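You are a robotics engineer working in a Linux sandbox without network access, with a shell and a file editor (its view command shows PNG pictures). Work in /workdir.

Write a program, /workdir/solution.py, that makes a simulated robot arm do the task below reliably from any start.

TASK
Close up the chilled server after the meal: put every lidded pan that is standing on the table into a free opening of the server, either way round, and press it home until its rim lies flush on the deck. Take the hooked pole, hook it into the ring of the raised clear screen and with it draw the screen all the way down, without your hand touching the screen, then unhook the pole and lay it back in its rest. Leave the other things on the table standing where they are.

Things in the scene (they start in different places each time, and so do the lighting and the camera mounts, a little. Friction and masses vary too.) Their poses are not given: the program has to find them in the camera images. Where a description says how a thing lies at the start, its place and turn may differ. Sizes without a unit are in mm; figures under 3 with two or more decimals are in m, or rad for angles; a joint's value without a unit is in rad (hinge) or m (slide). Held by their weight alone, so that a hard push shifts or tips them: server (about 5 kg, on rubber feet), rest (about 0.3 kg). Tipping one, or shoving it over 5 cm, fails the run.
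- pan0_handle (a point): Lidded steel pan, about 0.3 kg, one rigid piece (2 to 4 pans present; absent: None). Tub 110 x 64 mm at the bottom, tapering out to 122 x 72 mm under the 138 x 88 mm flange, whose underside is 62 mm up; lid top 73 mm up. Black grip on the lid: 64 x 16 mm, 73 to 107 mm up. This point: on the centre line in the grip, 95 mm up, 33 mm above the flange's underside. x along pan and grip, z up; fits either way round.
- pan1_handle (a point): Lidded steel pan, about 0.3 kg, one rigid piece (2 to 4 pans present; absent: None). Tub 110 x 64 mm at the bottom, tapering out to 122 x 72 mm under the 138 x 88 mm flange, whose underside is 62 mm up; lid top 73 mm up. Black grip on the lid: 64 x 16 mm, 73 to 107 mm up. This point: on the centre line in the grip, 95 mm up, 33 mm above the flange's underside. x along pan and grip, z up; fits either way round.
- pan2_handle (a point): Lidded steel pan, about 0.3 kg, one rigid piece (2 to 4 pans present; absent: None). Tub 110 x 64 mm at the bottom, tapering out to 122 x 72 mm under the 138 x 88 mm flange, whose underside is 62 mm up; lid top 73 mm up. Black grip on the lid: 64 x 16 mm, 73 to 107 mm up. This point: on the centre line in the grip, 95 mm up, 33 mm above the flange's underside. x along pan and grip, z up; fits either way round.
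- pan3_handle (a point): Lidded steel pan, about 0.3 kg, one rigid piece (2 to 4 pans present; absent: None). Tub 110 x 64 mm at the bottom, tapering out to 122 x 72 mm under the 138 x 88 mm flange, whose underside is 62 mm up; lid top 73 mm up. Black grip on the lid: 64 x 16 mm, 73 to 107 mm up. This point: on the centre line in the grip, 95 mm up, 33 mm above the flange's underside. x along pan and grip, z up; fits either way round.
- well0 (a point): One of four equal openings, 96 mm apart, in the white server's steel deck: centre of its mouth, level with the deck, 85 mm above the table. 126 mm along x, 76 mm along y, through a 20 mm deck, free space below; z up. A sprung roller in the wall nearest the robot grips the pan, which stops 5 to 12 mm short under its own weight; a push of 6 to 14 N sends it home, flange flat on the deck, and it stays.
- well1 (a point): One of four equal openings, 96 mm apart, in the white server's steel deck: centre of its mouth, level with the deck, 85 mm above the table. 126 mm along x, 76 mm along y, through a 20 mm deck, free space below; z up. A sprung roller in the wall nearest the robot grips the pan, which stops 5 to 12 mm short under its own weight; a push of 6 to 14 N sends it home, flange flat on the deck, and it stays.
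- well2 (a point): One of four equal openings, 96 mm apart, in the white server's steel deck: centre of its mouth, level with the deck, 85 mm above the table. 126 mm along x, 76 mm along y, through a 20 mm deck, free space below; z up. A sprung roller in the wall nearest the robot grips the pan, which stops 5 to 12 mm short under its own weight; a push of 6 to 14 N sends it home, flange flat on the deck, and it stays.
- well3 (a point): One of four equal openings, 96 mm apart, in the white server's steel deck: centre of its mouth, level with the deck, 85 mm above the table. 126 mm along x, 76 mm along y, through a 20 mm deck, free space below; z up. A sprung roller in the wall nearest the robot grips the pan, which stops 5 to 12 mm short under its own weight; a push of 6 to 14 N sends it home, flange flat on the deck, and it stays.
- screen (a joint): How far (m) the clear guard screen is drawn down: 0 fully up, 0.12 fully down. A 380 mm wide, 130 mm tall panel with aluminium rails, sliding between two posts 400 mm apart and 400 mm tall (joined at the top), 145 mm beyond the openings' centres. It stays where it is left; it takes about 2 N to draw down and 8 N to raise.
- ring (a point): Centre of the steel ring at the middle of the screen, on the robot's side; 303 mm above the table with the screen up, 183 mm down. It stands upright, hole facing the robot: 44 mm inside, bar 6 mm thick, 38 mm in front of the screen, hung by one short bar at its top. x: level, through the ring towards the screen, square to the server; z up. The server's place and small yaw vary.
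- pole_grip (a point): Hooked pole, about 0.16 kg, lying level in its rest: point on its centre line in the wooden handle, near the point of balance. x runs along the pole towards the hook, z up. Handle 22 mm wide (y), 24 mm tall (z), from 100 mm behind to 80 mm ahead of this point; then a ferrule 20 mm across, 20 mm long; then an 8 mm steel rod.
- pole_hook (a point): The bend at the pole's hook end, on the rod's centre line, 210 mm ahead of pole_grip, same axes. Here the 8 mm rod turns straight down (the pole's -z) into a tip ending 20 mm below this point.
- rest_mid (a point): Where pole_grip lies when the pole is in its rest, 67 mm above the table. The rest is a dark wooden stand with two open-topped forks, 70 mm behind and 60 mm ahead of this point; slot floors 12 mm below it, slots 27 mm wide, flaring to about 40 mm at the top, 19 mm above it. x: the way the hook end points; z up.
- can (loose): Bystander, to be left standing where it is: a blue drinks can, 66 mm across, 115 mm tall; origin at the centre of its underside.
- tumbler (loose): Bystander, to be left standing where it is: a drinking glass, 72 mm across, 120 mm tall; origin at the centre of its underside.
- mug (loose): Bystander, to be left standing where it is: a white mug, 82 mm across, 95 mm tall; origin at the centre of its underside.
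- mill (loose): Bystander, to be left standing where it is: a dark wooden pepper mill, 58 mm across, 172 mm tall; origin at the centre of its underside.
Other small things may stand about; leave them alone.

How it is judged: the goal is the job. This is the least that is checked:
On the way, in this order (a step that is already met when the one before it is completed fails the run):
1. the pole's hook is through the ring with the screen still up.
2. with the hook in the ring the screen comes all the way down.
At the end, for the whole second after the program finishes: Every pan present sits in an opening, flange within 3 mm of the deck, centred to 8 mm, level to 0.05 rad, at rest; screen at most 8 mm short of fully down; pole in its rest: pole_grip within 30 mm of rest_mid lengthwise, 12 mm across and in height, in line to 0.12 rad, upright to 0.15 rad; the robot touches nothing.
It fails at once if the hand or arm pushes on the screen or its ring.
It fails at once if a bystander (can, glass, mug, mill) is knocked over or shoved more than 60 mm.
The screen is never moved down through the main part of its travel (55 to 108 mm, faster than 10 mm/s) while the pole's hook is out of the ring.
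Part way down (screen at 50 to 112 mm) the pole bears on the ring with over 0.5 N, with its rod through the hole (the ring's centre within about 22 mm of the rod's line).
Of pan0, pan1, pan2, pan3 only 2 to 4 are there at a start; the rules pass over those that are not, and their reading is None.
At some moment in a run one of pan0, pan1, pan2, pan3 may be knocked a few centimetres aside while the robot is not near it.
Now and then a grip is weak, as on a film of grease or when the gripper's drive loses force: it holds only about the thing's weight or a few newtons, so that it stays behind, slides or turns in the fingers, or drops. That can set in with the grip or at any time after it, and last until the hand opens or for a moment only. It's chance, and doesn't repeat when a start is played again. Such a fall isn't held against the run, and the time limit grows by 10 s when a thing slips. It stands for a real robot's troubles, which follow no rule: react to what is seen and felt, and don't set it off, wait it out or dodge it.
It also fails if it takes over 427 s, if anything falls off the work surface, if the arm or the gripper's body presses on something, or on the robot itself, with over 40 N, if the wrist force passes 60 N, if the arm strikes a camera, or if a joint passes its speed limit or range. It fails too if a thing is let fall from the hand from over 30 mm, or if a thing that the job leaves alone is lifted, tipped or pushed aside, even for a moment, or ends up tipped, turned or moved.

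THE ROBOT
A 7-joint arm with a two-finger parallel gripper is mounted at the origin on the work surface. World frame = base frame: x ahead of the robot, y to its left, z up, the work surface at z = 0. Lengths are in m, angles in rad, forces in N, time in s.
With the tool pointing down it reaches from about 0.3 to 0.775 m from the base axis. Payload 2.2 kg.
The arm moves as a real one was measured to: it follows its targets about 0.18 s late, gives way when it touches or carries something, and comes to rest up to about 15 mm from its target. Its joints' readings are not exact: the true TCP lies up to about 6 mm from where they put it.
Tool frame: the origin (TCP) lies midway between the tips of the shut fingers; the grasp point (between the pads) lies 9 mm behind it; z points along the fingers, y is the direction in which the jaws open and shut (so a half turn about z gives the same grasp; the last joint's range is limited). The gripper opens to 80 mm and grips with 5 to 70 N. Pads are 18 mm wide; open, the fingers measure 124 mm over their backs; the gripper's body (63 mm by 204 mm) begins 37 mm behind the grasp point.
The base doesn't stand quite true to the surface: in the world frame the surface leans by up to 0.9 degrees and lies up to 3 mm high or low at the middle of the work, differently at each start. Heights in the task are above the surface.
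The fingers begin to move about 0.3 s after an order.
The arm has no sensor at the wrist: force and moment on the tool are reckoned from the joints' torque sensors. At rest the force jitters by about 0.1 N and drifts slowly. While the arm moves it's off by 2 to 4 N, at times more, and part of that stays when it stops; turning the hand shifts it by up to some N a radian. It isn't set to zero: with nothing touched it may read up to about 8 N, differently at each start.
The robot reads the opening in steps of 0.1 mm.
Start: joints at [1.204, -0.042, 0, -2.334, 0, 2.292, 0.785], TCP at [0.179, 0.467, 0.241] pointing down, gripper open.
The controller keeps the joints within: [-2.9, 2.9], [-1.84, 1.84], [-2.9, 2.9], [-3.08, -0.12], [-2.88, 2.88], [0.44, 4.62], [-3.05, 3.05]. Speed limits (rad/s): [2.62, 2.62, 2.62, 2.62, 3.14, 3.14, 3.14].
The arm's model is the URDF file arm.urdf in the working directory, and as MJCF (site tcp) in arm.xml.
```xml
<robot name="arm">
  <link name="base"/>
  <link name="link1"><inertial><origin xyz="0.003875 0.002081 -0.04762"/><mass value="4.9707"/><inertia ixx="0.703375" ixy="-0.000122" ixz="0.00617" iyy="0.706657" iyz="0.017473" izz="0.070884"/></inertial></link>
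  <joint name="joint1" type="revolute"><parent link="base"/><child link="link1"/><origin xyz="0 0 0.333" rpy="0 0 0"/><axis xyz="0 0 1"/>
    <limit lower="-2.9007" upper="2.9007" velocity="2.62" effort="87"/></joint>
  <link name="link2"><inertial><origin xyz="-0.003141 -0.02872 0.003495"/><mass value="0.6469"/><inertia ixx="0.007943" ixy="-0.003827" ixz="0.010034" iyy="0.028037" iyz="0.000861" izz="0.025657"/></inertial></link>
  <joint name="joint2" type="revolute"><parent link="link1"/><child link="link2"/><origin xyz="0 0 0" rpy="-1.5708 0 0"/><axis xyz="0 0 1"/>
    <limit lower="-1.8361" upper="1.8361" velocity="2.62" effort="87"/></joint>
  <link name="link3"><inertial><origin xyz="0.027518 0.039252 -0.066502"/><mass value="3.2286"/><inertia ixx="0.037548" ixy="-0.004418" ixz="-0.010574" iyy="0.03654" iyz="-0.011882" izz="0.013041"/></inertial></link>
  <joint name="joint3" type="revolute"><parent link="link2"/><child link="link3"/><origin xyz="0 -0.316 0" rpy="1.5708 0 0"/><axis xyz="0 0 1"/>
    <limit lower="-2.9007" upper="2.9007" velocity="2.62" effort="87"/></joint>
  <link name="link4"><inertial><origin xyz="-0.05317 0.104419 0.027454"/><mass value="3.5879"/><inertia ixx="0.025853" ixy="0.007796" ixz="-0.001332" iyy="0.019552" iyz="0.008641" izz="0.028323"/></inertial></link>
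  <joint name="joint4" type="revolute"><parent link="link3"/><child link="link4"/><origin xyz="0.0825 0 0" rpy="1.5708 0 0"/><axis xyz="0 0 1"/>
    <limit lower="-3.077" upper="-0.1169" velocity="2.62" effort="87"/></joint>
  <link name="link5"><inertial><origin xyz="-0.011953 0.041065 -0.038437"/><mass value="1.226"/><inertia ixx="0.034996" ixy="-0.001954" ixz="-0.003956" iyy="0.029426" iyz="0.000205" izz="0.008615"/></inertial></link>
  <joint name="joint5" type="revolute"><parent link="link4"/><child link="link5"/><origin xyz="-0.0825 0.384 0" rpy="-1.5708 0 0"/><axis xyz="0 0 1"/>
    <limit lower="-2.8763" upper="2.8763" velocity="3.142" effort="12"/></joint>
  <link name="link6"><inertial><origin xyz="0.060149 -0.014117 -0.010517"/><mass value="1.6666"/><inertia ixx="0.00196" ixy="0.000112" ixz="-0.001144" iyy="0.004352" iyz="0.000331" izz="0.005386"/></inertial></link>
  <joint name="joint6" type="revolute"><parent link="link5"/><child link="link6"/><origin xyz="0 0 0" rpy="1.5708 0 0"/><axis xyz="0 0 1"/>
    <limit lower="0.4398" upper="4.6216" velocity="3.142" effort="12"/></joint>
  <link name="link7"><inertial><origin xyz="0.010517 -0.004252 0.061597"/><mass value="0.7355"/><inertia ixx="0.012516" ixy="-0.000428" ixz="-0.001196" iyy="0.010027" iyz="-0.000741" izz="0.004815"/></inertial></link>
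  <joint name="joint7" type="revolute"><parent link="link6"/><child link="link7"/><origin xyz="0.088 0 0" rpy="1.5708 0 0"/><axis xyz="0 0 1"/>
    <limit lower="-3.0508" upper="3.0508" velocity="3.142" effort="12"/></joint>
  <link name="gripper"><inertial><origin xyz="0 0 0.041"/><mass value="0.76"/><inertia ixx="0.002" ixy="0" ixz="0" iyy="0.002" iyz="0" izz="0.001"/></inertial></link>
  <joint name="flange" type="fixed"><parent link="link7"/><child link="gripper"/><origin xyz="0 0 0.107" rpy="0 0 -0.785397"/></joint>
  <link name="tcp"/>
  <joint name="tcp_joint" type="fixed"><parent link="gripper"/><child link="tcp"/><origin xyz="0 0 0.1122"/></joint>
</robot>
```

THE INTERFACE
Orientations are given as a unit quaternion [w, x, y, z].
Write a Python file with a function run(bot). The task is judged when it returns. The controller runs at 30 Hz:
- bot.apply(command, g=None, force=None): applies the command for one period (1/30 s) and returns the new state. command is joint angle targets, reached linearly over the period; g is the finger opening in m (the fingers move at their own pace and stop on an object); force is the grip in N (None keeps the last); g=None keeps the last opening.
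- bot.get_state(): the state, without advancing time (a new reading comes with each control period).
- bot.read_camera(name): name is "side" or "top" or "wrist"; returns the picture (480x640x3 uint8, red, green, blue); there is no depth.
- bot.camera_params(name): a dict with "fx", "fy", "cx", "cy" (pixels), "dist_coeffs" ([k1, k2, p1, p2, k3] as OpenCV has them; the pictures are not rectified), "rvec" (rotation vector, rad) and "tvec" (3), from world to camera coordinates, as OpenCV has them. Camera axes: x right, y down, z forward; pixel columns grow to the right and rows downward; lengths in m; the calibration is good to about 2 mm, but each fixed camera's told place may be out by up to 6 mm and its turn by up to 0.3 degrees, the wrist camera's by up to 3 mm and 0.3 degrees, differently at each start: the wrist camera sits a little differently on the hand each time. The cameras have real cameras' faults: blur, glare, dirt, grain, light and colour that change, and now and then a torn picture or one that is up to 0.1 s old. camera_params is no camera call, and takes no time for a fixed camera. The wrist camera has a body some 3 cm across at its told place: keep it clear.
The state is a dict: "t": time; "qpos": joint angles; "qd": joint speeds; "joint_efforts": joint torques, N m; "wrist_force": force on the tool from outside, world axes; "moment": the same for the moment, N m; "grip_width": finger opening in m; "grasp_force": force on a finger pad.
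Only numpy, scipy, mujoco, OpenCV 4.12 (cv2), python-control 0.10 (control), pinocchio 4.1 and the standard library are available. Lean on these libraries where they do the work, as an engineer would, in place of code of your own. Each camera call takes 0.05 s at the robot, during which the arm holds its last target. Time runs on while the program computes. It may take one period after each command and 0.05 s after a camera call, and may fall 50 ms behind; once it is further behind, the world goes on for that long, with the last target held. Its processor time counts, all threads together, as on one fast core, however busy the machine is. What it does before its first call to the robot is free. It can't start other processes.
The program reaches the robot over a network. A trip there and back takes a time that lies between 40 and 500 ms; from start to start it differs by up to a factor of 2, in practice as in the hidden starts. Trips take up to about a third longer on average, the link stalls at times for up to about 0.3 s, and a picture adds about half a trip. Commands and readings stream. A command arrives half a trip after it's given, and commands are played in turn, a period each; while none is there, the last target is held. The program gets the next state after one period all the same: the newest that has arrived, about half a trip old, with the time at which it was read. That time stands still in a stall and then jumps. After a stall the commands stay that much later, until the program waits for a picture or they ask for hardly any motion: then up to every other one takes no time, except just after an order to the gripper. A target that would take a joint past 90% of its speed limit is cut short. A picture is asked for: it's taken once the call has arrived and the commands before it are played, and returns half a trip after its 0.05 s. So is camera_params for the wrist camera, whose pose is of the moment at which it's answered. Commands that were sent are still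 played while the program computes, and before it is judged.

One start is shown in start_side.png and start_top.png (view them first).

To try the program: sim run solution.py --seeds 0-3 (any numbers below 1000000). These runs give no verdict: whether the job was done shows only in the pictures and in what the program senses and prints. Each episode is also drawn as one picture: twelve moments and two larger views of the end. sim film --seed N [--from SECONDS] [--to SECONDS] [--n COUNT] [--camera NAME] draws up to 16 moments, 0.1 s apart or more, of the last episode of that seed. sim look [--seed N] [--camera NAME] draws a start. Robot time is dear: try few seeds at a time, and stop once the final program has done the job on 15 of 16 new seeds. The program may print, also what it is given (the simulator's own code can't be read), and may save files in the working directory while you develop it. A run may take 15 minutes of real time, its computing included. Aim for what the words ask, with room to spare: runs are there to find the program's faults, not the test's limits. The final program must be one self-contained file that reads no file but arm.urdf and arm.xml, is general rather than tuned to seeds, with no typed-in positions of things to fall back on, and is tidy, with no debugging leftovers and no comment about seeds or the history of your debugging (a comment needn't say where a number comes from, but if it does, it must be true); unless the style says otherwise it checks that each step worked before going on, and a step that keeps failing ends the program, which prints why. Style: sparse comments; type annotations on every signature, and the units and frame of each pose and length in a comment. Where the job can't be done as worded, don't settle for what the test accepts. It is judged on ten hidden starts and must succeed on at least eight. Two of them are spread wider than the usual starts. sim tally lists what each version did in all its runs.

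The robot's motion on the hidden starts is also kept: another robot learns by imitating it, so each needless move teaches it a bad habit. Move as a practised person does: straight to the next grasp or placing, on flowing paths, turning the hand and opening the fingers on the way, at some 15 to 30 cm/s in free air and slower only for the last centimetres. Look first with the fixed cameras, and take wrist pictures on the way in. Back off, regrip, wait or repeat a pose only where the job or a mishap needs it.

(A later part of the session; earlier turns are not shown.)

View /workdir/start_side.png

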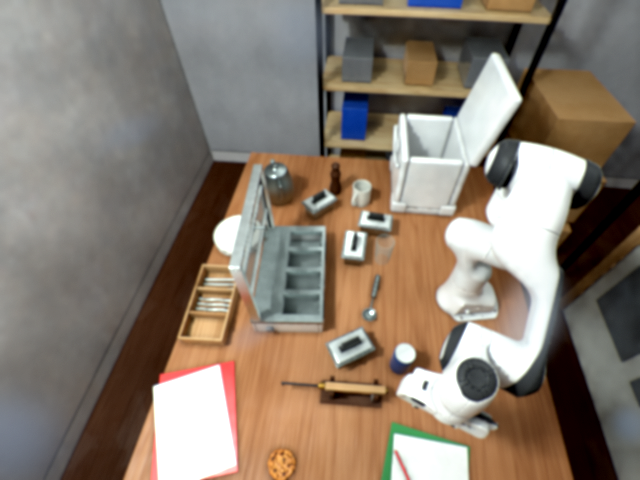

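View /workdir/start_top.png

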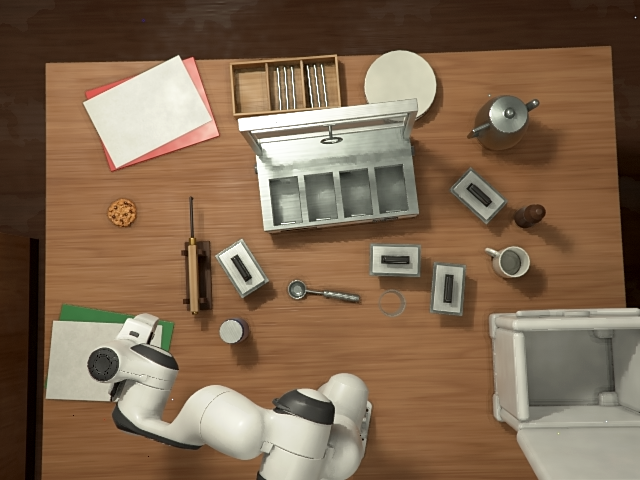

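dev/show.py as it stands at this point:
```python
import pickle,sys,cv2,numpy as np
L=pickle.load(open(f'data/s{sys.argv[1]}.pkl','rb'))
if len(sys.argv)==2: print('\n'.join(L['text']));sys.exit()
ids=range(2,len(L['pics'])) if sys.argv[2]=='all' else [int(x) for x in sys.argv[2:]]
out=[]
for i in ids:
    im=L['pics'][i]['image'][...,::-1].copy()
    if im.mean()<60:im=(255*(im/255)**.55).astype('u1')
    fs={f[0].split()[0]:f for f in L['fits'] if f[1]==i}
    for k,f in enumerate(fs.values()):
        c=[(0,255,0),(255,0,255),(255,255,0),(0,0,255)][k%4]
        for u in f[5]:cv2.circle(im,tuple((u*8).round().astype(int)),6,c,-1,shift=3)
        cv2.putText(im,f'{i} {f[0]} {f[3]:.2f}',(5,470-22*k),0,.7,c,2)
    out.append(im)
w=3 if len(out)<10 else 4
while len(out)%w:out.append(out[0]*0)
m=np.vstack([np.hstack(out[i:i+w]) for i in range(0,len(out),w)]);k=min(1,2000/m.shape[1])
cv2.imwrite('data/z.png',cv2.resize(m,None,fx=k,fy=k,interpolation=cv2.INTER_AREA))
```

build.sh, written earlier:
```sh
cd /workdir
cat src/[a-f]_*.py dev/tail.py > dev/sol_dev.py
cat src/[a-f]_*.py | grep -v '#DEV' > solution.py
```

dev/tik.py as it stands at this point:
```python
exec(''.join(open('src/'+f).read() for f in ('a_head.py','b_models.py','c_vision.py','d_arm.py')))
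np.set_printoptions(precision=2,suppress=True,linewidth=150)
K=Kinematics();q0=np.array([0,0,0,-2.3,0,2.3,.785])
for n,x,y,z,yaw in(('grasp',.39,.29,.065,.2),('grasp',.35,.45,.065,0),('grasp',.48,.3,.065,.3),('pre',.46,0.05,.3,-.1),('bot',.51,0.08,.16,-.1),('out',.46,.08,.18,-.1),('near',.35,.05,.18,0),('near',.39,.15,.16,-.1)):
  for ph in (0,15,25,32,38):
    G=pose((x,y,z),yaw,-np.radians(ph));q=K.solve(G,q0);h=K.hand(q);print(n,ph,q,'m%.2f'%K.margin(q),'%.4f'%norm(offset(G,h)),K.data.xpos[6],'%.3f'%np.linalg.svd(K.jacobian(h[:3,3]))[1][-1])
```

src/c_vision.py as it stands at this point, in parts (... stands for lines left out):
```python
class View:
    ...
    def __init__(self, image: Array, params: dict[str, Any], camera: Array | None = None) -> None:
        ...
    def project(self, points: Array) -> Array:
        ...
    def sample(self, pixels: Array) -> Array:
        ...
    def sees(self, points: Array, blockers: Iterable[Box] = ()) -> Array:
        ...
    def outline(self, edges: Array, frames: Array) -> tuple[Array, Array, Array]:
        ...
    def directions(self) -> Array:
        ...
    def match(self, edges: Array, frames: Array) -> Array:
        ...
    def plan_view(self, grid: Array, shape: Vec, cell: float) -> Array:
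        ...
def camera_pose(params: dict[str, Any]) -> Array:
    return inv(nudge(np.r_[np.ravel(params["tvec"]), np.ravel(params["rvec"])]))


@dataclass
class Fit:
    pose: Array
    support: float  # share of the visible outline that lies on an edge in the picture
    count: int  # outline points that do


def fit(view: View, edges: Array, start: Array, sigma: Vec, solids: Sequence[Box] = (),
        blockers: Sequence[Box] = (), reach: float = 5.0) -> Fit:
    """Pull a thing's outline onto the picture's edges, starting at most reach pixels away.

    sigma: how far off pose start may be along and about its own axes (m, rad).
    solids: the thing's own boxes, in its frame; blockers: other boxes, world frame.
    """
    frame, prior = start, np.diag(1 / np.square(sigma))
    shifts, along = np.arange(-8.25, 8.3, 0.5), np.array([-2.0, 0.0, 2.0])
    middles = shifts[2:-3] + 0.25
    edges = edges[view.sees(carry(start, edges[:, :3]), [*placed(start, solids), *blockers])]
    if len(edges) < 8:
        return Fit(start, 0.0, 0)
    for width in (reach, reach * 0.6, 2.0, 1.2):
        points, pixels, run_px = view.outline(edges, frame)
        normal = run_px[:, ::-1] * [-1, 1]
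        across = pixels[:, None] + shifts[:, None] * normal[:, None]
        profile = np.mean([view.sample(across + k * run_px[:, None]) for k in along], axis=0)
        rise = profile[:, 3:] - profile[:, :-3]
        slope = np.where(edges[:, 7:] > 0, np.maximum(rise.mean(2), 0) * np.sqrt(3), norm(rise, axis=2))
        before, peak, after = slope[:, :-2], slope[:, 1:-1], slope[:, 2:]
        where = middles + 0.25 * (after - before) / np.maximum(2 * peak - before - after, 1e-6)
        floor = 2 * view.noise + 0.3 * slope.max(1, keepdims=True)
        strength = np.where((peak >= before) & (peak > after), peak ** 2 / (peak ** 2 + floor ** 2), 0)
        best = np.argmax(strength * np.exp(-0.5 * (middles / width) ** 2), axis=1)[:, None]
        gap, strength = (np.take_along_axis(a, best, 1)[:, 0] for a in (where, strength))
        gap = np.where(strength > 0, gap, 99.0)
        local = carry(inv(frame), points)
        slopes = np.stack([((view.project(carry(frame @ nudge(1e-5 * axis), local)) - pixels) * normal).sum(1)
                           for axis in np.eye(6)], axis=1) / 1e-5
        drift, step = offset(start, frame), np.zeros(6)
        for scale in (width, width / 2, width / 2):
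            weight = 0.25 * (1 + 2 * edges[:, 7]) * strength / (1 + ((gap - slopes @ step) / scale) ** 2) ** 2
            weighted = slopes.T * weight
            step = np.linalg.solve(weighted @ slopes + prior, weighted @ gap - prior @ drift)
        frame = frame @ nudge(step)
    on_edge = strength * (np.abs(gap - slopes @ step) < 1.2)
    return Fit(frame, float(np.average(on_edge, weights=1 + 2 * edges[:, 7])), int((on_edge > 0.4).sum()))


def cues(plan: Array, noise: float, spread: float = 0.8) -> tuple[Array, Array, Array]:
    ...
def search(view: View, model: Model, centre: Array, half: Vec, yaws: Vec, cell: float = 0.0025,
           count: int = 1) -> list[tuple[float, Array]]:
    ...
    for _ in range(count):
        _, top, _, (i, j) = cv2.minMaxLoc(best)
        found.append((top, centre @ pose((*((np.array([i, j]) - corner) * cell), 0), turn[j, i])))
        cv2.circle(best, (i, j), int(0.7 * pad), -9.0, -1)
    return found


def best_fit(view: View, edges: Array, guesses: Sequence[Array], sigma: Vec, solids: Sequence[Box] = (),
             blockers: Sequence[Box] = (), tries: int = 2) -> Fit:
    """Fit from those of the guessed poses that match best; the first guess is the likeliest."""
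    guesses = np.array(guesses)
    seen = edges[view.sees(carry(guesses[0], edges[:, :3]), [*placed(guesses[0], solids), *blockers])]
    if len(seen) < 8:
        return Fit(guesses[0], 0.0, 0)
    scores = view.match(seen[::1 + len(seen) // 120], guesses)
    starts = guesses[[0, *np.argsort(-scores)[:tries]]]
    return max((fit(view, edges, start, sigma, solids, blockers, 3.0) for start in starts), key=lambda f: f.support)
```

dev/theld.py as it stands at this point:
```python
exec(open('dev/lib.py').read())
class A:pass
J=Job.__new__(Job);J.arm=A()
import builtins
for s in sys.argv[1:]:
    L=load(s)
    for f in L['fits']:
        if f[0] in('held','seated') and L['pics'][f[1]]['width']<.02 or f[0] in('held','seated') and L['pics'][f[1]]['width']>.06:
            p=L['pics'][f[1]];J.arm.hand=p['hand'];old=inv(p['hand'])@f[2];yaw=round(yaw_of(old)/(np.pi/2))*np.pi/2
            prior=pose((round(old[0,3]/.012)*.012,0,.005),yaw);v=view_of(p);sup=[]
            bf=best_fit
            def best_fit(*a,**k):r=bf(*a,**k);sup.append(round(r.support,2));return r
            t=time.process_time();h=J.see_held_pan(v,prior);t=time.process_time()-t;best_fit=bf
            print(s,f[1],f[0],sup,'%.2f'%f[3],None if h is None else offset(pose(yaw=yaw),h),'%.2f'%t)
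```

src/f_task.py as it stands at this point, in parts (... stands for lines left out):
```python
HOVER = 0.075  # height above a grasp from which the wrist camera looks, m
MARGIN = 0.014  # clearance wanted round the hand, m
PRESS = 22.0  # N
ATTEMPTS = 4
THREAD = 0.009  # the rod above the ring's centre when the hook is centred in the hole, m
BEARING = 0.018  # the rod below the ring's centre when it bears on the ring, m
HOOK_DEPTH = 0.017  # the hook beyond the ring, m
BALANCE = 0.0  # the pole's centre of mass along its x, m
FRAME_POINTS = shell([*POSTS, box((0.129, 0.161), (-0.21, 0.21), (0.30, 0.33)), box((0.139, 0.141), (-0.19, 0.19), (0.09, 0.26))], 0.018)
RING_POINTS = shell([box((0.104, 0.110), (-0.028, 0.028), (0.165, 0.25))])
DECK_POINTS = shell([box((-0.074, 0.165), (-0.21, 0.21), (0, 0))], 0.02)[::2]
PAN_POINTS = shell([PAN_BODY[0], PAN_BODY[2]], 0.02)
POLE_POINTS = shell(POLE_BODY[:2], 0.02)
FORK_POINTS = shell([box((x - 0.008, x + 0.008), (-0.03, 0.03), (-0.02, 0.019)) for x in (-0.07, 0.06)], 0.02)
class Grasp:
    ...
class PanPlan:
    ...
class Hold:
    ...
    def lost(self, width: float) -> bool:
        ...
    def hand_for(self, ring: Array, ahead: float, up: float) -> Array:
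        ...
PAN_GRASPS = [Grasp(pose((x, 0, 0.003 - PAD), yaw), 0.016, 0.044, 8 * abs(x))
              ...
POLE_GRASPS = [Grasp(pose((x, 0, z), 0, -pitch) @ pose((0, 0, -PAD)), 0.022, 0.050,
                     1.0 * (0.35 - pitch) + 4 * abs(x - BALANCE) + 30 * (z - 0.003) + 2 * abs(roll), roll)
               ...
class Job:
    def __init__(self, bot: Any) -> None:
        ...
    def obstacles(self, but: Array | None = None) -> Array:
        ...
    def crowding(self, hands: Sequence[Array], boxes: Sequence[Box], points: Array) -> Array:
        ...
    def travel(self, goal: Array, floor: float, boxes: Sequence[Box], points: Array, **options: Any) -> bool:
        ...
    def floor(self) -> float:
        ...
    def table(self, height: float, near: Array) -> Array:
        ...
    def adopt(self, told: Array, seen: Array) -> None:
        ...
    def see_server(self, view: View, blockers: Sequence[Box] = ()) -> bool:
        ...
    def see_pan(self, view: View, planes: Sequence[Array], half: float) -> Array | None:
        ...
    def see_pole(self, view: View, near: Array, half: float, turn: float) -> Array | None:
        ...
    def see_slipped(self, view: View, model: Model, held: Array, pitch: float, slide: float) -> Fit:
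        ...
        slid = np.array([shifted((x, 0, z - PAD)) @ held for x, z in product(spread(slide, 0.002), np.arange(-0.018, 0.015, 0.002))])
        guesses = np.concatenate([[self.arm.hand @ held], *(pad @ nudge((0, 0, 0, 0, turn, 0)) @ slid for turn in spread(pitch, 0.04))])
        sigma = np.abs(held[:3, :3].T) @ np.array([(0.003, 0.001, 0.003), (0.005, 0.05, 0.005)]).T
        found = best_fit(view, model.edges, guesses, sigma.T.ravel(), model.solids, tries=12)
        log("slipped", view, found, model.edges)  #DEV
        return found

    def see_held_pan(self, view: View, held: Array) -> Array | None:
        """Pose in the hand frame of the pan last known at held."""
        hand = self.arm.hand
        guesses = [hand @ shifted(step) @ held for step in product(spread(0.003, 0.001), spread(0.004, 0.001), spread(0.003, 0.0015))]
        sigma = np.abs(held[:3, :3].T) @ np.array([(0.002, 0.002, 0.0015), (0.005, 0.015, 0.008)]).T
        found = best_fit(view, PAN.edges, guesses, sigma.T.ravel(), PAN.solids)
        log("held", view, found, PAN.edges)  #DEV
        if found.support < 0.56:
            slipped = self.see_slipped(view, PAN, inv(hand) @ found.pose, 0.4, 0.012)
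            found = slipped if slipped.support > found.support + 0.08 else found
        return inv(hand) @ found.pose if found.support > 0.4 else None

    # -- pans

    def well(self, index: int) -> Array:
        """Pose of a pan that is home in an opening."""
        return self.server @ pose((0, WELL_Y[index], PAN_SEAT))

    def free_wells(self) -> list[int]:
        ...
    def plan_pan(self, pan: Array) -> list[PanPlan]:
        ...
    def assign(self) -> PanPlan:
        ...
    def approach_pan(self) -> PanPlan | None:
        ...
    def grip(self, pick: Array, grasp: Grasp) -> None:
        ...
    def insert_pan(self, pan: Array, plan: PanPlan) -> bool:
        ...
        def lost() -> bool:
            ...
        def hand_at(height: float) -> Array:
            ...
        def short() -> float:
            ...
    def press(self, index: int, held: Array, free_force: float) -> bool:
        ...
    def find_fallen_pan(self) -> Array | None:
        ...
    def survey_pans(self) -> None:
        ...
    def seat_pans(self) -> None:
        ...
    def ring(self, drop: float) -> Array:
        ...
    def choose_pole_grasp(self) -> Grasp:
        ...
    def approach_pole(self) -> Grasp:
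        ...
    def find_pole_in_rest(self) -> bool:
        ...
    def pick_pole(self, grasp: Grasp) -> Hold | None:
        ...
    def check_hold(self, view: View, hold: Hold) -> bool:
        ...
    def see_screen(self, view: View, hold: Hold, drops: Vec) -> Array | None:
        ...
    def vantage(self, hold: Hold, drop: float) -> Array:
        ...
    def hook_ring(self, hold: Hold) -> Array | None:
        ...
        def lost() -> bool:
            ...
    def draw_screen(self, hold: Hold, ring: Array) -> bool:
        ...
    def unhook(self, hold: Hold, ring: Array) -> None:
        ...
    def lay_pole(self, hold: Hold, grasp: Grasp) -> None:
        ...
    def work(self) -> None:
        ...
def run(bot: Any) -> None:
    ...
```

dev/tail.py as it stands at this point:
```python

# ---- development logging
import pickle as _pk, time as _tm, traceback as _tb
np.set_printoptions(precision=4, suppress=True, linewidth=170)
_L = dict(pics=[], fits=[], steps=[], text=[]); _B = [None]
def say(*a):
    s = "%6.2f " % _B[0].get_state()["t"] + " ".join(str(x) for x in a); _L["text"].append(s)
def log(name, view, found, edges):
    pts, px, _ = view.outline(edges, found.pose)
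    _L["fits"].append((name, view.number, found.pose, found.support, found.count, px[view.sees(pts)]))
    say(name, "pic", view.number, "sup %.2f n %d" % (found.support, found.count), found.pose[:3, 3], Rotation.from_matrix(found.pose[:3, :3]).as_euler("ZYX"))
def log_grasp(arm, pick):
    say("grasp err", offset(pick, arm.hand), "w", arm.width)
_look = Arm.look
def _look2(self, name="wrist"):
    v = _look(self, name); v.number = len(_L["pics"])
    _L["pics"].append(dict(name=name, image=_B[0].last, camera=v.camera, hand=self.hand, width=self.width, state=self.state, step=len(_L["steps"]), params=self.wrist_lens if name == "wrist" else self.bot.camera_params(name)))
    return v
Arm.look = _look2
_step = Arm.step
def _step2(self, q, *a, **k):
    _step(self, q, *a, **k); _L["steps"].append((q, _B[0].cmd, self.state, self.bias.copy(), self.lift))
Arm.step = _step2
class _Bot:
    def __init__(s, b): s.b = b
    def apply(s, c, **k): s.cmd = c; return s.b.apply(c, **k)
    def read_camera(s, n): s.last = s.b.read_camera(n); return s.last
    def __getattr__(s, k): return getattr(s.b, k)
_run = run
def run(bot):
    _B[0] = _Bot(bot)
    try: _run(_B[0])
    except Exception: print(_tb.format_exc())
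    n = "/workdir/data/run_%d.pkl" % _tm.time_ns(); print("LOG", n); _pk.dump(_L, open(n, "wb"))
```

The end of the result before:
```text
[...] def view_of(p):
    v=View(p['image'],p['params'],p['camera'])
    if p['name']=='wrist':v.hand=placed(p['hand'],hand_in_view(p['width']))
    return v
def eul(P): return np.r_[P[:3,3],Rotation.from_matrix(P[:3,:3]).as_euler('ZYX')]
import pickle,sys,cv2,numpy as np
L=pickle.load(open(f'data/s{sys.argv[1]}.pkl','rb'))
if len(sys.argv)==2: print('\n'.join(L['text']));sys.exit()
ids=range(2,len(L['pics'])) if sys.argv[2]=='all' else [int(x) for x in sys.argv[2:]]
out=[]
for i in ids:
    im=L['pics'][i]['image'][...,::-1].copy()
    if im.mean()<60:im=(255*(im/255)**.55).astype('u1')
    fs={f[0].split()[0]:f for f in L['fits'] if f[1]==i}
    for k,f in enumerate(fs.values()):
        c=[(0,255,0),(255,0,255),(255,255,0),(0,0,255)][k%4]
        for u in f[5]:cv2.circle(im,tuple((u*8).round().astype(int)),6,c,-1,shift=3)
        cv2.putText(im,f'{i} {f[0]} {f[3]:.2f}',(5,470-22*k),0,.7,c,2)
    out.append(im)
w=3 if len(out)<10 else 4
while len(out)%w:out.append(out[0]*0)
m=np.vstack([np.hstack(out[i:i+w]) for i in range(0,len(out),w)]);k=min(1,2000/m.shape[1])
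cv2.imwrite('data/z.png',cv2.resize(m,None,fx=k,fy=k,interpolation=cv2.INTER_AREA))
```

```bash
cd /workdir && cat > /tmp/e1.py <<'E'
exec(open('dev/rep.py').read())
rep('c_vision.py','''    count: int  # outline points that do
''','''    count: int  # outline points that do
    score: float  # as View.match has it
''')
rep('c_vision.py','''    if len(edges) < 8:
        return Fit(start, 0.0, 0)''','''    if len(edges) < 8:
        return Fit(start, 0.0, 0, 0.0)''')
rep('c_vision.py','''    return Fit(frame, float(np.average(on_edge, weights=1 + 2 * edges[:, 7])), int((on_edge > 0.4).sum()))''',
'''    return Fit(frame, float(np.average(on_edge, weights=1 + 2 * edges[:, 7])), int((on_edge > 0.4).sum()),
               float(view.match(edges, frame[None])[0]))''')
between('c_vision.py','def best_fit','    starts = guesses','''def best_fit(view: View, edges: Array, guesses: Sequence[Array], sigma: Vec, solids: Sequence[Box] = (),
             blockers: Sequence[Box] = (), tries: int = 2) -> Fit:
    """Fit from those of the guessed poses that match best; the first guess is the likeliest."""
    guesses = np.array(guesses)
    seen = edges[view.sees(carry(guesses[0], edges[:, :3]), [*placed(guesses[0], solids), *blockers])]
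    if len(seen) < 8:
        return Fit(guesses[0], 0.0, 0, 0.0)
    scores = view.match(seen[::1 + len(seen) // 120], guesses)
''')
rep('c_vision.py','''    return max((fit(view, edges, start, sigma, solids, blockers, 3.0) for start in starts), key=lambda f: f.support)''',
'''    return max((fit(view, edges, start, sigma, solids, blockers, 3.0) for start in starts), key=lambda f: f.score)''')
between('f_task.py','    def see_held_pan','    # -- pans','''    def see_held_pan(self, view: View, held: Array) -> Array | None:
        """Pose in the hand frame of the pan last known at held."""
        hand = self.arm.hand
        steps = product(spread(0.004, 0.001), spread(0.004, 0.001), spread(0.004, 0.001))
        sigma = np.abs(held[:3, :3].T) @ np.array([(0.002, 0.002, 0.002), (0.005, 0.008, 0.008)]).T
        found = best_fit(view, PAN.edges, [hand @ shifted(step) @ held for step in steps], sigma.T.ravel(), PAN.solids, tries=3)
        log("held", view, found, PAN.edges)  #DEV
        if found.score < 0.75:
            slipped = self.see_slipped(view, PAN, inv(hand) @ found.pose, 0.4, 0.012)
            found = slipped if slipped.score > found.score + 0.12 else found
        return inv(hand) @ found.pose if found.score > 0.5 else None

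''')
E
python /tmp/e1.py; sed -i 's/"sup %.2f n %d" % (found.support, found.count)/"sup %.2f n %d sc %.2f" % (found.support, found.count, found.score)/' dev/tail.py; sh build.sh
sed -i 's/sup.append(round(r.support,2))/sup.append((round(r.support,2),round(r.score,2)))/' dev/theld.py; python dev/theld.py 0 8 11 15 19
```

```text
0 3 held [(0.75, 0.81)] 0.75 [ 0.0007 -0.0006  0.007  -0.     -0.0005 -0.0001] 0.05
0 4 seated [(0.68, 0.74), (0.68, 0.75)] 0.63 [-0.0001 -0.0007  0.0073  0.0001  0.0007  0.0043] 0.20
0 6 held [(0.69, 1.04)] 0.68 [ 0.0009  0.0008  0.0069 -0.0003 -0.0001  0.003 ] 0.04
0 7 seated [(0.7, 0.94)] 0.66 [0.0009 0.0008 0.0074 0.0004 0.0003 0.0021] 0.05
8 3 held [(0.74, 1.03)] 0.67 [-0.0008  0.0017  0.0073 -0.0004 -0.0005  0.0004] 0.04
8 4 seated [(0.72, 0.99)] 0.66 [-0.001   0.0017  0.0082 -0.0001 -0.0012 -0.0006] 0.04
8 6 held [(0.82, 1.08)] 0.66 [ 0.0005  0.0015  0.0055 -0.0002  0.0014 -0.0009] 0.04
8 7 seated [(0.68, 0.99)] 0.65 [ 0.0002  0.0016  0.0061 -0.     -0.0008 -0.0013] 0.04
11 3 held [(0.35, 0.81)] 0.48 [ 0.0006  0.0009  0.01   -0.0024  0.0002 -0.001 ] 0.05
11 4 seated [(0.37, 0.73), (0.48, 0.78)] 0.49 [ 0.0016 -0.0019  0.0068 -0.0004 -0.0004 -0.0034] 0.23
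11 6 held [(0.76, 1.09)] 0.67 [-0.0123 -0.      0.0055 -0.0006 -0.001  -0.0018] 0.04
11 7 seated [(0.67, 0.9)] 0.58 [-0.012  -0.0002  0.0062 -0.0005  0.0003 -0.0017] 0.04
15 3 held [(0.67, 1.07)] 0.67 [ 0.0004  0.0032  0.0069 -0.0004  0.0011  0.0004] 0.04
15 4 seated [(0.61, 0.98)] 0.63 [0.     0.0033 0.0062 0.0005 0.0005 0.003 ] 0.04
15 6 held [(0.74, 1.11)] 0.59 [-0.0001  0.0032  0.0047  0.0002  0.0017  0.0001] 0.04
15 7 seated [(0.67, 1.02)] 0.68 [-0.0002  0.0036  0.0055  0.001   0.0009  0.0045] 0.04
19 4 held [(0.59, 0.81)] 0.57 [ 0.0005  0.0018  0.0067  0.0001 -0.0002 -0.0021] 0.03
19 5 seated [(0.54, 0.76)] 0.48 [-0.      0.0019  0.006  -0.0001  0.0004 -0.001 ] 0.03
19 7 held [(0.63, 1.04)] 0.56 [-0.0021  0.0027  0.0082 -0.0045 -0.0004 -0.0017] 0.04
19 8 seated [(0.5, 0.93)] 0.54 [-0.0023  0.0018  0.0057 -0.0009  0.0001  0.001 ] 0.04
19 9 seated [(0.51, 0.93)] 0.53 [-0.0023  0.0018  0.0057 -0.0008 -0.0002 -0.0008] 0.04
19 10 seated [(0.5, 0.94)] 0.55 [-0.0023  0.0018  0.0057 -0.0008 -0.0002 -0.0009] 0.04
19 11 held [(0.66, 1.04)] 0.52 [-0.0023  0.0029  0.0085 -0.0042  0.     -0.0008] 0.04
19 12 seated [(0.48, 1.01)] 0.54 [-0.0022  0.0024  0.0072 -0.0009  0.0003  0.0019] 0.04
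19 13 seated [(0.53, 0.94)] 0.53 [-0.0031  0.0024  0.0073 -0.0004  0.0006  0.0013] 0.04
19 14 seated [(0.48, 0.94)] 0.55 [-0.0026  0.002   0.0065 -0.0002  0.0004  0.0013] 0.04
19 15 held [(0.62, 1.04)] 0.54 [-0.0025  0.0029  0.0084 -0.0038 -0.     -0.0001] 0.04
19 16 seated [(0.47, 1.01)] 0.55 [-0.002   0.0025  0.0076  0.0002  0.0004  0.0011] 0.04
19 17 seated [(0.49, 1.02)] 0.53 [-0.0025  0.0023  0.0072 -0.001   0.0001  0.0015] 0.04
```

```bash
cd /workdir && python dev/show.py 19 | head -20; python - <<'E'
import pickle,numpy as np
L=pickle.load(open('data/s19.pkl','rb'))
last=None
for q,c,s,b,l in L['steps'][:420:3]:
    if s['grip_width']<0.079 and s['t']>4: print('%.2f w %.4f gf %.1f'%(s['t'],s['grip_width'],s['grasp_force']),np.round(s['wrist_force'],1))
E
sim tally; sim --help
```

```text
  1.52 plan 0.206 [ 0.     0.    -0.006  0.     0.     0.   ] 1 0
  5.43 pan 1.00 pic 2 sup 0.74 n 201 [ 0.4833 -0.1717  0.094 ] [ 1.3741 -0.0013 -0.0049]
  5.43 moved [-0.0117 -0.0008 -0.001  -0.0049 -0.0014  0.0127] False
  8.89 pan lost at [ 0.487  -0.1701  0.1164] w 0.000476
 10.79 pan 1.07 pic 3 sup 0.68 n 190 [ 0.4852 -0.1711  0.0944] [ 1.3699  0.0254 -0.0128]
 10.79 plan 0.199 [ 0.     0.    -0.006  0.     0.     0.   ] 1 0
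 15.93 held pic 4 sup 0.57 n 103 [0.5153 0.1017 0.2032] [-0.0794 -0.0084  0.0021]
 16.09 slipped pic 4 sup 0.44 n 78 [0.5147 0.1011 0.2045] [-0.0764 -0.0198  0.0012]
 16.16 server pic 4 sup 0.74 n 206 [0.5238 0.1538 0.0908] [-0.0751 -0.0163  0.0048]
 18.31 seated pic 5 sup 0.48 n 87 [0.5192 0.1053 0.1183] [-0.078  -0.0128  0.0098]
 18.31 short [-0.0005 -0.0006 -0.0052  0.005   0.0035 -0.0029] by fk [-0.0009 -0.0007 -0.0048  0.0017  0.0004 -0.0035] F 27.3
 18.75 plan 0.639 [ 0.      0.     -0.006   1.5708  0.      0.    ] 0 0
 21.97 pan 0.82 pic 6 sup 0.68 n 174 [ 0.5118 -0.4069  0.0949] [-0.1234 -0.     -0.0009]
 21.97 moved [-0.0266 -0.0287 -0.0058 -0.0009 -0.     -0.0187] True
 22.02 plan 0.539 [ 0.      0.     -0.006   1.5708  0.      0.    ] 0 0
 27.49 held pic 7 sup 0.56 n 118 [0.5114 0.0098 0.2113] [-0.0796 -0.0124 -0.0087]
 27.63 slipped pic 7 sup 0.57 n 120 [0.5119 0.0081 0.2077] [-0.0791 -0.0219  0.0473]
 27.63 server pic 7 sup 0.78 n 79 [0.519  0.1504 0.0916] [-0.0751 -0.0173  0.0049]
 29.82 seated pic 8 sup 0.54 n 118 [0.5055 0.0086 0.1278] [-0.0763 -0.0238  0.0066]
 29.82 short [-0.0022  0.0018  0.0039  0.0017 -0.0065 -0.0012] by fk [ 0.0032 -0.0021 -0.0065  0.0064 -0.0062 -0.0047] F 24.6
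4.05 w 0.0440 gf 0.0 [-0.5  0.4  1.3]
4.15 w 0.0440 gf 0.0 [-2.2  1.1  2.9]
4.19 w 0.0440 gf 0.0 [-1.8  0.3  1.2]
4.33 w 0.0440 gf 0.0 [-2.1  0.9  1.7]
4.44 w 0.0440 gf 0.0 [-1.7  0.8  2.4]
4.51 w 0.0440 gf 0.0 [-2.   1.3  2.2]
4.59 w 0.0440 gf 0.0 [-2.  -0.1  2.1]
4.74 w 0.0440 gf 0.0 [-2.6 -0.3  2.1]
4.83 w 0.0440 gf 0.0 [-1.5 -1.1  2.2]
5.49 w 0.0440 gf 0.0 [-0.9  0.6  2.4]
5.63 w 0.0440 gf 0.0 [-1.   0.3  2.2]
5.71 w 0.0440 gf 0.0 [-1.   0.2  2.1]
5.78 w 0.0440 gf 0.0 [-0.9  0.2  2.1]
5.92 w 0.0440 gf 0.0 [-2.  -0.   2.3]
6.03 w 0.0440 gf 0.0 [-1.2 -0.2  3.6]
6.12 w 0.0440 gf 0.0 [ 0.1 -0.5  3.5]
6.22 w 0.0440 gf 0.0 [-0.5 -1.1  3.7]
6.30 w 0.0440 gf 0.0 [-0.5 -1.4  3.4]
6.42 w 0.0440 gf 0.0 [-0.3 -1.   3.3]
6.52 w 0.0440 gf 0.0 [-2.7 -1.8  3.3]
6.63 w 0.0440 gf 0.0 [-0.1 -2.2  2.8]
6.71 w 0.0440 gf 0.0 [-1.2 -0.5  2.8]
6.82 w 0.0440 gf 0.0 [-0.8 -0.9  4. ]
6.92 w 0.0440 gf 0.0 [-1.  -0.2  3.4]
7.03 w 0.0393 gf 0.0 [-0.8 -0.3  3. ]
7.12 w 0.0307 gf 0.0 [-0.9 -0.5  2.9]
7.22 w 0.0217 gf 0.0 [-0.9 -0.5  3. ]
7.31 w 0.0156 gf 69.9 [-1.7 -0.5  3.9]
7.42 w 0.0156 gf 69.9 [-2.  -0.7  3.9]
7.51 w 0.0159 gf 16.2 [-1.5 -1.4  2.9]
7.62 w 0.0159 gf 11.8 [-1.7 -1.4  2.9]
7.72 w 0.0159 gf 11.8 [-2.2 -1.2  1.3]
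7.80 w 0.0159 gf 11.8 [-3.4 -2.1 -0.1]
7.93 w 0.0159 gf 11.8 [-2.4 -1.9 -2. ]
8.01 w 0.0157 gf 11.8 [-2.3 -0.7 -2.4]
8.11 w 0.0031 gf 0.0 [-0.5 -1.2 -0.7]
8.22 w 0.0005 gf 0.0 [-1.2 -2.5 -0.5]
8.32 w 0.0005 gf 0.0 [-2.3 -2.9 -0.5]
8.43 w 0.0005 gf 0.0 [-1.5 -3.   0.4]
8.53 w 0.0005 gf 0.0 [-0.7 -1.2  0.4]
8.63 w 0.0005 gf 0.0 [-0.3 -0.3  2.3]
8.69 w 0.0005 gf 0.0 [-0.6 -1.9  1.8]
8.83 w 0.0005 gf 0.0 [-0.9 -0.5  0.4]
8.89 w 0.0005 gf 0.0 [-0.6  0.1  1.5]
8.97 w 0.0005 gf 0.0 [-0.7  0.5  1.8]
9.12 w 0.0005 gf 0.0 [-0.7 -0.2  2.1]
9.23 w 0.0005 gf 0.0 [-0.9 -0.3  2.2]
9.33 w 0.0005 gf 0.0 [-1.8 -1.1  2.8]
9.43 w 0.0005 gf 0.0 [-0.3 -1.   2.4]
9.53 w 0.0045 gf 0.0 [-0.8 -0.5  2.2]
9.62 w 0.0129 gf 0.0 [-0.7 -0.4  3.6]
9.68 w 0.0187 gf 0.0 [-0.7 -0.5  3.4]
9.82 w 0.0319 gf 0.0 [-1.  -0.3  2.4]
9.93 w 0.0421 gf 0.0 [ 0.3 -1.6  3.8]
10.01 w 0.0436 gf 0.0 [ 0.3 -1.9  3.8]
10.13 w 0.0440 gf 0.0 [-0.6 -1.6  3.8]
10.23 w 0.0440 gf 0.0 [-2.1 -2.9  2.7]
10.89 w 0.0440 gf 0.0 [-0.9  0.4  2.8]
10.97 w 0.0440 gf 0.0 [-1.   0.4  2.7]
11.04 w 0.0440 gf 0.0 [-0.9  0.3  2.7]
11.18 w 0.0440 gf 0.0 [-1.2 -0.2  2.6]
11.25 w 0.0440 gf 0.0 [-1.4 -0.7  3.2]
11.39 w 0.0440 gf 0.0 [-0.4 -0.9  4.2]
11.49 w 0.0440 gf 0.0 [-1.2 -1.7  4.4]
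11.58 w 0.0440 gf 0.0 [-0.5 -1.6  4.1]
11.68 w 0.0440 gf 0.0 [-0.1 -1.1  2.8]
11.75 w 0.0440 gf 0.0 [-0.  -1.4  3.7]
11.83 w 0.0440 gf 0.0 [-0.4 -1.7  3.9]
11.92 w 0.0440 gf 0.0 [-0.8 -1.5  3. ]
12.03 w 0.0440 gf 0.0 [-1.1 -1.4  3.5]
12.13 w 0.0440 gf 0.0 [-1.  -1.3  3.3]
12.29 w 0.0440 gf 0.0 [ 0.2 -1.9  3. ]
12.39 w 0.0440 gf 0.0 [ 0.3 -1.4  3.2]
12.47 w 0.0400 gf 0.0 [ 0.2 -1.4  2.9]
12.57 w 0.0315 gf 0.0 [ 0.1 -1.7  3. ]
12.69 w 0.0192 gf 0.0 [ 0.  -1.5  2.8]
12.77 w 0.0156 gf 70.0 [-1.  -1.   3.5]
12.88 w 0.0156 gf 70.0 [-1.  -0.9  3.7]
12.98 w 0.0156 gf 70.0 [-0.9 -0.9  3.7]
13.09 w 0.0156 gf 70.0 [-1.2 -0.9  1.6]
13.19 w 0.0156 gf 70.0 [ 0.2 -1.6 -1.1]
13.28 w 0.0156 gf 70.0 [-0.1 -0.6 -2.3]
13.38 w 0.0156 gf 70.0 [-1.  -1.9 -4.3]
13.47 w 0.0156 gf 70.0 [-0.6 -0.8 -5.8]
13.58 w 0.0156 gf 70.0 [-1.2 -2.5 -5.5]
13.69 w 0.0156 gf 70.0 [-0.6 -1.  -3.9]
13.78 w 0.0156 gf 70.0 [-1.1 -1.8 -2.9]
13.85 w 0.0156 gf 70.0 [-0.3 -2.9 -2.8]
13.99 w 0.0156 gf 70.0 [-0.6 -3.6 -2.1]
14.07 w 0.0156 gf 70.0 [-0.8 -4.3 -2.1]
14.19 w 0.0156 gf 70.0 [-0.9 -4.5 -1.7]
14.28 w 0.0156 gf 70.0 [ 0.7 -3.6 -1. ]
14.37 w 0.0156 gf 70.0 [-0.5 -3.8 -1.2]
14.43 w 0.0156 gf 70.0 [ 0.3 -3.4 -3. ]
14.57 w 0.0156 gf 70.0 [-0.1 -3.5 -1.9]
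14.66 w 0.0156 gf 70.0 [-0.3 -5.2 -2.3]
14.79 w 0.0156 gf 70.0 [-0.2 -4.3 -1.3]
14.79 w 0.0156 gf 70.0 [-0.2 -4.3 -1.3]
14.96 w 0.0156 gf 70.0 [-0.3 -3.  -1.1]
15.07 w 0.0156 gf 70.0 [ 0.5 -2.8 -1.1]
15.18 w 0.0156 gf 70.0 [-1.1 -3.1 -1. ]
15.28 w 0.0156 gf 70.0 [ 0.2 -1.9 -0.2]
16.27 w 0.0156 gf 70.0 [-0.8 -2.9 -0.7]
16.38 w 0.0156 gf 70.0 [-0.7 -2.9 -0.6]
16.48 w 0.0156 gf 70.0 [-0.8 -2.8 -0.6]
16.57 w 0.0156 gf 70.0 [-0.8 -2.9 -0.5]
16.69 w 0.0156 gf 70.0 [-0.8 -3.2 -0.1]
16.78 w 0.0156 gf 70.0 [-1.3 -2.7  0.9]
16.89 w 0.0156 gf 70.0 [-0.4 -2.9  0.3]
16.98 w 0.0156 gf 70.0 [-0.8 -2.8 -0.4]
17.08 w 0.0156 gf 70.0 [ 0.3 -2.5  0.7]
17.18 w 0.0156 gf 70.0 [ 0.  -2.3  0.1]
17.26 w 0.0156 gf 70.0 [-0.5 -2.1 -0.7]
17.38 w 0.0156 gf 70.0 [-2.2 -1.3  0.2]
17.48 w 0.0156 gf 70.0 [ 0.4 -2.2 -0.8]
version 1, dev/cap.py: 4 runs, on seeds 0-3; peak wrist force 0 N, highest fall 0 mm, largest shift of a thing to be left alone 0 mm
version 2, dev/explore.py: 1 runs, on seeds 0; peak wrist force 1 N, highest fall 0 mm, largest shift of a thing to be left alone 0 mm
version 3, dev/cap.py: 36 runs, on seeds 4-39; peak wrist force 0 N, highest fall 0 mm, largest shift of a thing to be left alone 0 mm
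version 4, dev/sol_dev.py: 1 runs, on seeds 0; peak wrist force 22 N, highest fall 0 mm, largest shift of a thing to be left alone 0 mm
version 5, dev/com.py: 1 runs, on seeds 0; peak wrist force 2 N, highest fall 1 mm, largest shift of a thing to be left alone 0 mm
version 6, dev/com.py: 1 runs, on seeds 5; peak wrist force 2 N, highest fall 12 mm, largest shift of a thing to be left alone 0 mm
version 7, dev/sol_dev.py: 4 runs, on seeds 8,11,15,19; peak wrist force 32 N, highest fall 0 mm, largest shift of a thing to be left alone 1 mm
The program as it stands hasn't run.
usage: sim [-h] {run,look,film,tally} ...

positional arguments:
  {run,look,film,tally}

options:
  -h, --help            show this help message and exit
```

```bash
cd /workdir && for s in 8 11 15 19; do python dev/show.py $s | sed -n '/pole grasp/,$p' | cut -c1-150; done
```

```text
 22.92 pole grasp [ 0.02   0.    -0.006  0.     0.     0.   ] 0 [0.0147]
 26.72 pole 1.30 pic 9 sup 0.83 n 173 [0.3839 0.3393 0.0684] [ 0.0565 -0.0024 -0.0068]
 26.72 pole vs rest [-0.0006  0.0084 -0.002  -0.0068 -0.0025  0.0265]
 28.81 grasp err [ 0.0005 -0.0013  0.0011  0.      0.0012 -0.0021] w 0.021658
 28.81 gripped pic 10 sup 0.77 n 90 [0.3842 0.3395 0.0688] [ 0.0546 -0.0025 -0.0067]
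 28.81 held [-0.0205  0.      0.0048  0.     -0.0012  0.    ] [-0.0202  0.0014  0.0051  0.     -0.0012  0.0002]
 31.80 hold pic 11 sup 0.84 n 103 [0.4592 0.0286 0.3098] [ 0.0689 -0.5732 -0.004 ]
 31.80 change [ 0.      0.0002 -0.     -0.0001  0.0004 -0.0007] ends 0.89
 31.80 server pic 11 sup 0.88 n 191 [0.6036 0.0381 0.0898] [ 0.0701 -0.0031 -0.0087]
 31.80 screen 0.0209 pic 11 sup 0.69 n 118 [0.7094 0.049  0.2872] [ 0.0707 -0.0031 -0.0104]
 34.08 hold pic 12 sup 0.85 n 104 [0.5164 0.0355 0.2958] [ 0.0709 -0.0037 -0.0143]
 34.08 change [ 0.      0.     -0.     -0.     -0.0002 -0.0003] ends 0.86
 34.08 hook vs ring [ 0.0166  0.0001  0.0093 -0.0039 -0.0006  0.0002]
 37.12 hold pic 13 sup 0.85 n 105 [0.5166 0.0348 0.1972] [ 0.0709 -0.0055 -0.0108]
 37.12 change [-0.0001 -0.      0.     -0.0001 -0.0019 -0.0003] ends 0.88
 37.12 server pic 13 sup 0.79 n 153 [0.6044 0.0381 0.0889] [ 0.0695 -0.0035 -0.0077]
 37.12 screen 0.1220 pic 13 sup 0.00 n 0 [0.7107 0.0463 0.1853] [ 0.0695 -0.0035 -0.0077]
 40.87 hold pic 14 sup 0.80 n 99 [0.3844 0.3375 0.1191] [ 0.0544 -0.0032 -0.007 ]
 40.87 change [ 0.     -0.0001  0.      0.     -0.0017  0.0003] ends 0.89
 43.94 pole 1.32 pic 15 sup 0.83 n 176 [0.3842 0.3372 0.0655] [ 0.0535 -0.0036 -0.0076]
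 43.94 pole vs rest [ 0.0001 -0.0021 -0.003  -0.0009 -0.0011 -0.0031]
 22.21 pole grasp [ 0.0223  0.     -0.0057  0.     -0.26    0.    ] 0 [0.0139]
 25.82 pole 1.21 pic 9 sup 0.89 n 197 [0.3999 0.2449 0.0669] [ 0.3534  0.0001 -0.0054]
 25.82 pole vs rest [ 0.0064  0.0067  0.0011 -0.0054  0.      0.0234]
 27.77 grasp err [-0.0003 -0.0019  0.001  -0.0022  0.0015  0.0025] w 0.021539000000000003
 27.77 gripped pic 10 sup 0.72 n 103 [0.3993 0.2418 0.0669] [ 0.3557  0.0001 -0.0082]
 27.77 held [-0.0198  0.      0.0102  0.      0.2585  0.    ] [-0.0214 -0.0007  0.0106  0.0001  0.2585  0.0005]
 30.68 hold pic 11 sup 0.64 n 91 [ 0.4417 -0.0473  0.3116] [-0.0777 -0.3142 -0.0034]
 30.68 change [ 0.     -0.0001 -0.      0.0001  0.001  -0.0005] ends 0.62
 30.68 server pic 11 sup 0.78 n 170 [ 0.588  -0.0582  0.0876] [-0.079  -0.0054 -0.0083]
 30.74 screen 0.0032 pic 11 sup 0.57 n 90 [ 0.6937 -0.0642  0.303 ] [-0.078  -0.0054 -0.0117]
 32.63 hold pic 12 sup 0.69 n 96 [ 0.5006 -0.049   0.3107] [-0.0779 -0.0023 -0.0141]
 32.63 change [ 0.      0.0001 -0.      0.      0.001  -0.0004] ends 0.62
 32.63 hook vs ring [ 0.0164  0.      0.0082 -0.0024  0.003   0.0001]
 35.86 hold pic 13 sup 0.66 n 93 [ 0.5011 -0.0495  0.1944] [-0.0759 -0.0029 -0.0112]
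 35.86 change [ 0.     -0.     -0.      0.      0.0007 -0.0001] ends 0.57
 35.86 server pic 13 sup 0.85 n 200 [ 0.5874 -0.0557  0.0871] [-0.0792 -0.0091 -0.0144]
 35.86 screen 0.1191 pic 13 sup 0.65 n 91 [ 0.6933 -0.0627  0.1869] [-0.0786 -0.0093 -0.0155]
 40.27 hold pic 14 sup 0.66 n 95 [0.4002 0.2433 0.118 ] [ 0.3487  0.0021 -0.0054]
 40.27 change [ 0.      0.     -0.      0.0001  0.0012  0.0002] ends 0.53
 43.23 pole 1.20 pic 15 sup 0.89 n 197 [0.4007 0.2427 0.0665] [ 0.3453 -0.0029 -0.0169]
 43.23 pole vs rest [ 0.     -0.0023 -0.0004 -0.0115 -0.0029 -0.0081]
 20.97 pole grasp [ 0.02   0.    -0.006  0.     0.     0.   ] 0 [0.0109]
 24.78 pole 1.30 pic 9 sup 0.76 n 156 [0.3733 0.378  0.0734] [ 0.1788 -0.0027  0.0077]
 24.78 pole vs rest [ 0.0038  0.0087  0.0071  0.0077 -0.0027 -0.0012]
 26.66 grasp err [ 0.0007 -0.0017  0.0015 -0.0006  0.     -0.0027] w 0.021539000000000003
 26.66 gripped pic 10 sup 0.75 n 87 [0.3723 0.3792 0.0734] [ 0.1788 -0.0027  0.0071]
 26.66 held [-0.0207  0.      0.0045  0.     -0.      0.    ] [-0.0215  0.0029  0.0045  0.0001 -0.      0.0027]
 29.61 hold pic 11 sup 0.76 n 87 [0.4687 0.0679 0.3131] [-0.0742 -0.5768 -0.0068]
 29.61 change [-0.      0.      0.      0.0001 -0.003   0.001 ] ends 0.75
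 29.61 server pic 11 sup 0.90 n 203 [0.6114 0.062  0.0921] [-0.0747 -0.0016  0.0098]
 29.67 screen 0.0132 pic 11 sup 0.70 n 121 [0.7177 0.0535 0.297 ] [-0.0742 -0.0015  0.0082]
 31.68 hold pic 12 sup 0.78 n 88 [0.5247 0.0678 0.3057] [-0.0727 -0.0027  0.0024]
 31.68 change [ 0.     -0.     -0.      0.      0.0004  0.0002] ends 0.76
 31.68 hook vs ring [ 0.0164  0.0003  0.0092 -0.0057 -0.0012  0.0014]
 34.83 hold pic 13 sup 0.76 n 87 [0.5247 0.0684 0.1992] [-0.0729 -0.0019  0.0048]
 34.83 change [-0.     -0.     -0.      0.      0.0003  0.0001] ends 0.77
 34.83 server pic 13 sup 0.85 n 159 [0.6145 0.0611 0.0902] [-0.0759 -0.0052  0.0114]
 34.83 screen 0.1220 pic 13 sup 0.00 n 0 [0.7206 0.052  0.1868] [-0.0759 -0.0052  0.0114]
 38.47 hold pic 14 sup 0.75 n 87 [0.3736 0.3767 0.1238] [0.1734 0.0006 0.01  ]
 38.47 change [-0.     -0.0001 -0.      0.      0.0006  0.0004] ends 0.79
 41.40 pole 1.33 pic 15 sup 0.75 n 161 [0.3736 0.3766 0.0706] [ 0.1741 -0.0077  0.0097]
 41.40 pole vs rest [-0.     -0.0014 -0.0028  0.002  -0.005  -0.0046]
 42.67 pole grasp [ 0.0031  0.     -0.0055  0.     -0.35    0.    ] 0 [0.0213]
 46.54 pole 1.20 pic 19 sup 0.82 n 184 [0.3953 0.4656 0.074 ] [ 0.1275 -0.0193  0.0016]
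 46.54 pole vs rest [-0.0029  0.0046  0.0012  0.0017 -0.0193  0.0076]
 48.65 grasp err [ 0.0016 -0.0026  0.0006 -0.0034  0.0003 -0.0011] w 0.021539000000000003
 48.65 gripped pic 20 sup 0.79 n 111 [0.394  0.4645 0.0737] [ 0.1292 -0.0192 -0.001 ]
 48.65 held [-0.0026  0.      0.0056  0.      0.3497  0.    ] [-0.004   0.0017  0.0059  0.0008  0.3498  0.0038]
 51.59 hold pic 21 sup 0.74 n 113 [0.3718 0.1613 0.3239] [-0.0726 -0.2234 -0.0045]
 51.59 change [ 0.0001 -0.     -0.      0.      0.0015 -0.0003] ends 0.70
 51.59 server pic 21 sup 0.86 n 206 [0.5231 0.1566 0.094 ] [-0.0705 -0.0209  0.0073]
 51.64 screen 0.0076 pic 21 sup 0.72 n 116 [0.6253 0.1485 0.3065] [-0.0706 -0.0209  0.0077]
 53.79 hold pic 22 sup 0.77 n 117 [0.4333 0.1617 0.3105] [-0.0713 -0.0165  0.0042]
 53.79 change [ 0.      0.0001 -0.      0.      0.0022 -0.0004] ends 0.78
 53.79 hook vs ring [ 0.0176 -0.0005  0.0071 -0.0035  0.0045 -0.0007]
 56.97 hold pic 23 sup 0.71 n 108 [0.4355 0.1621 0.1984] [-0.0717 -0.0201  0.0054]
 56.97 change [ 0.      0.     -0.      0.     -0.0003 -0.0004] ends 0.46
 56.97 server pic 23 sup 0.79 n 219 [0.5213 0.1583 0.0921] [-0.0673 -0.0219  0.0106]
 56.97 screen 0.1194 pic 23 sup 0.89 n 120 [0.6258 0.1502 0.193 ] [-0.0675 -0.0218  0.0111]
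 60.53 hold pic 24 sup 0.79 n 117 [0.3958 0.4648 0.1246] [ 0.1253 -0.0141  0.0034]
 60.53 change [-0.     -0.     -0.      0.0001  0.0015  0.    ] ends 0.81
 63.73 pole 1.22 pic 25 sup 0.81 n 186 [0.3966 0.4642 0.0731] [ 0.1264 -0.023   0.0062]
 63.73 pole vs rest [ 0.0011 -0.0016 -0.0008  0.0046 -0.0037 -0.0012]
```

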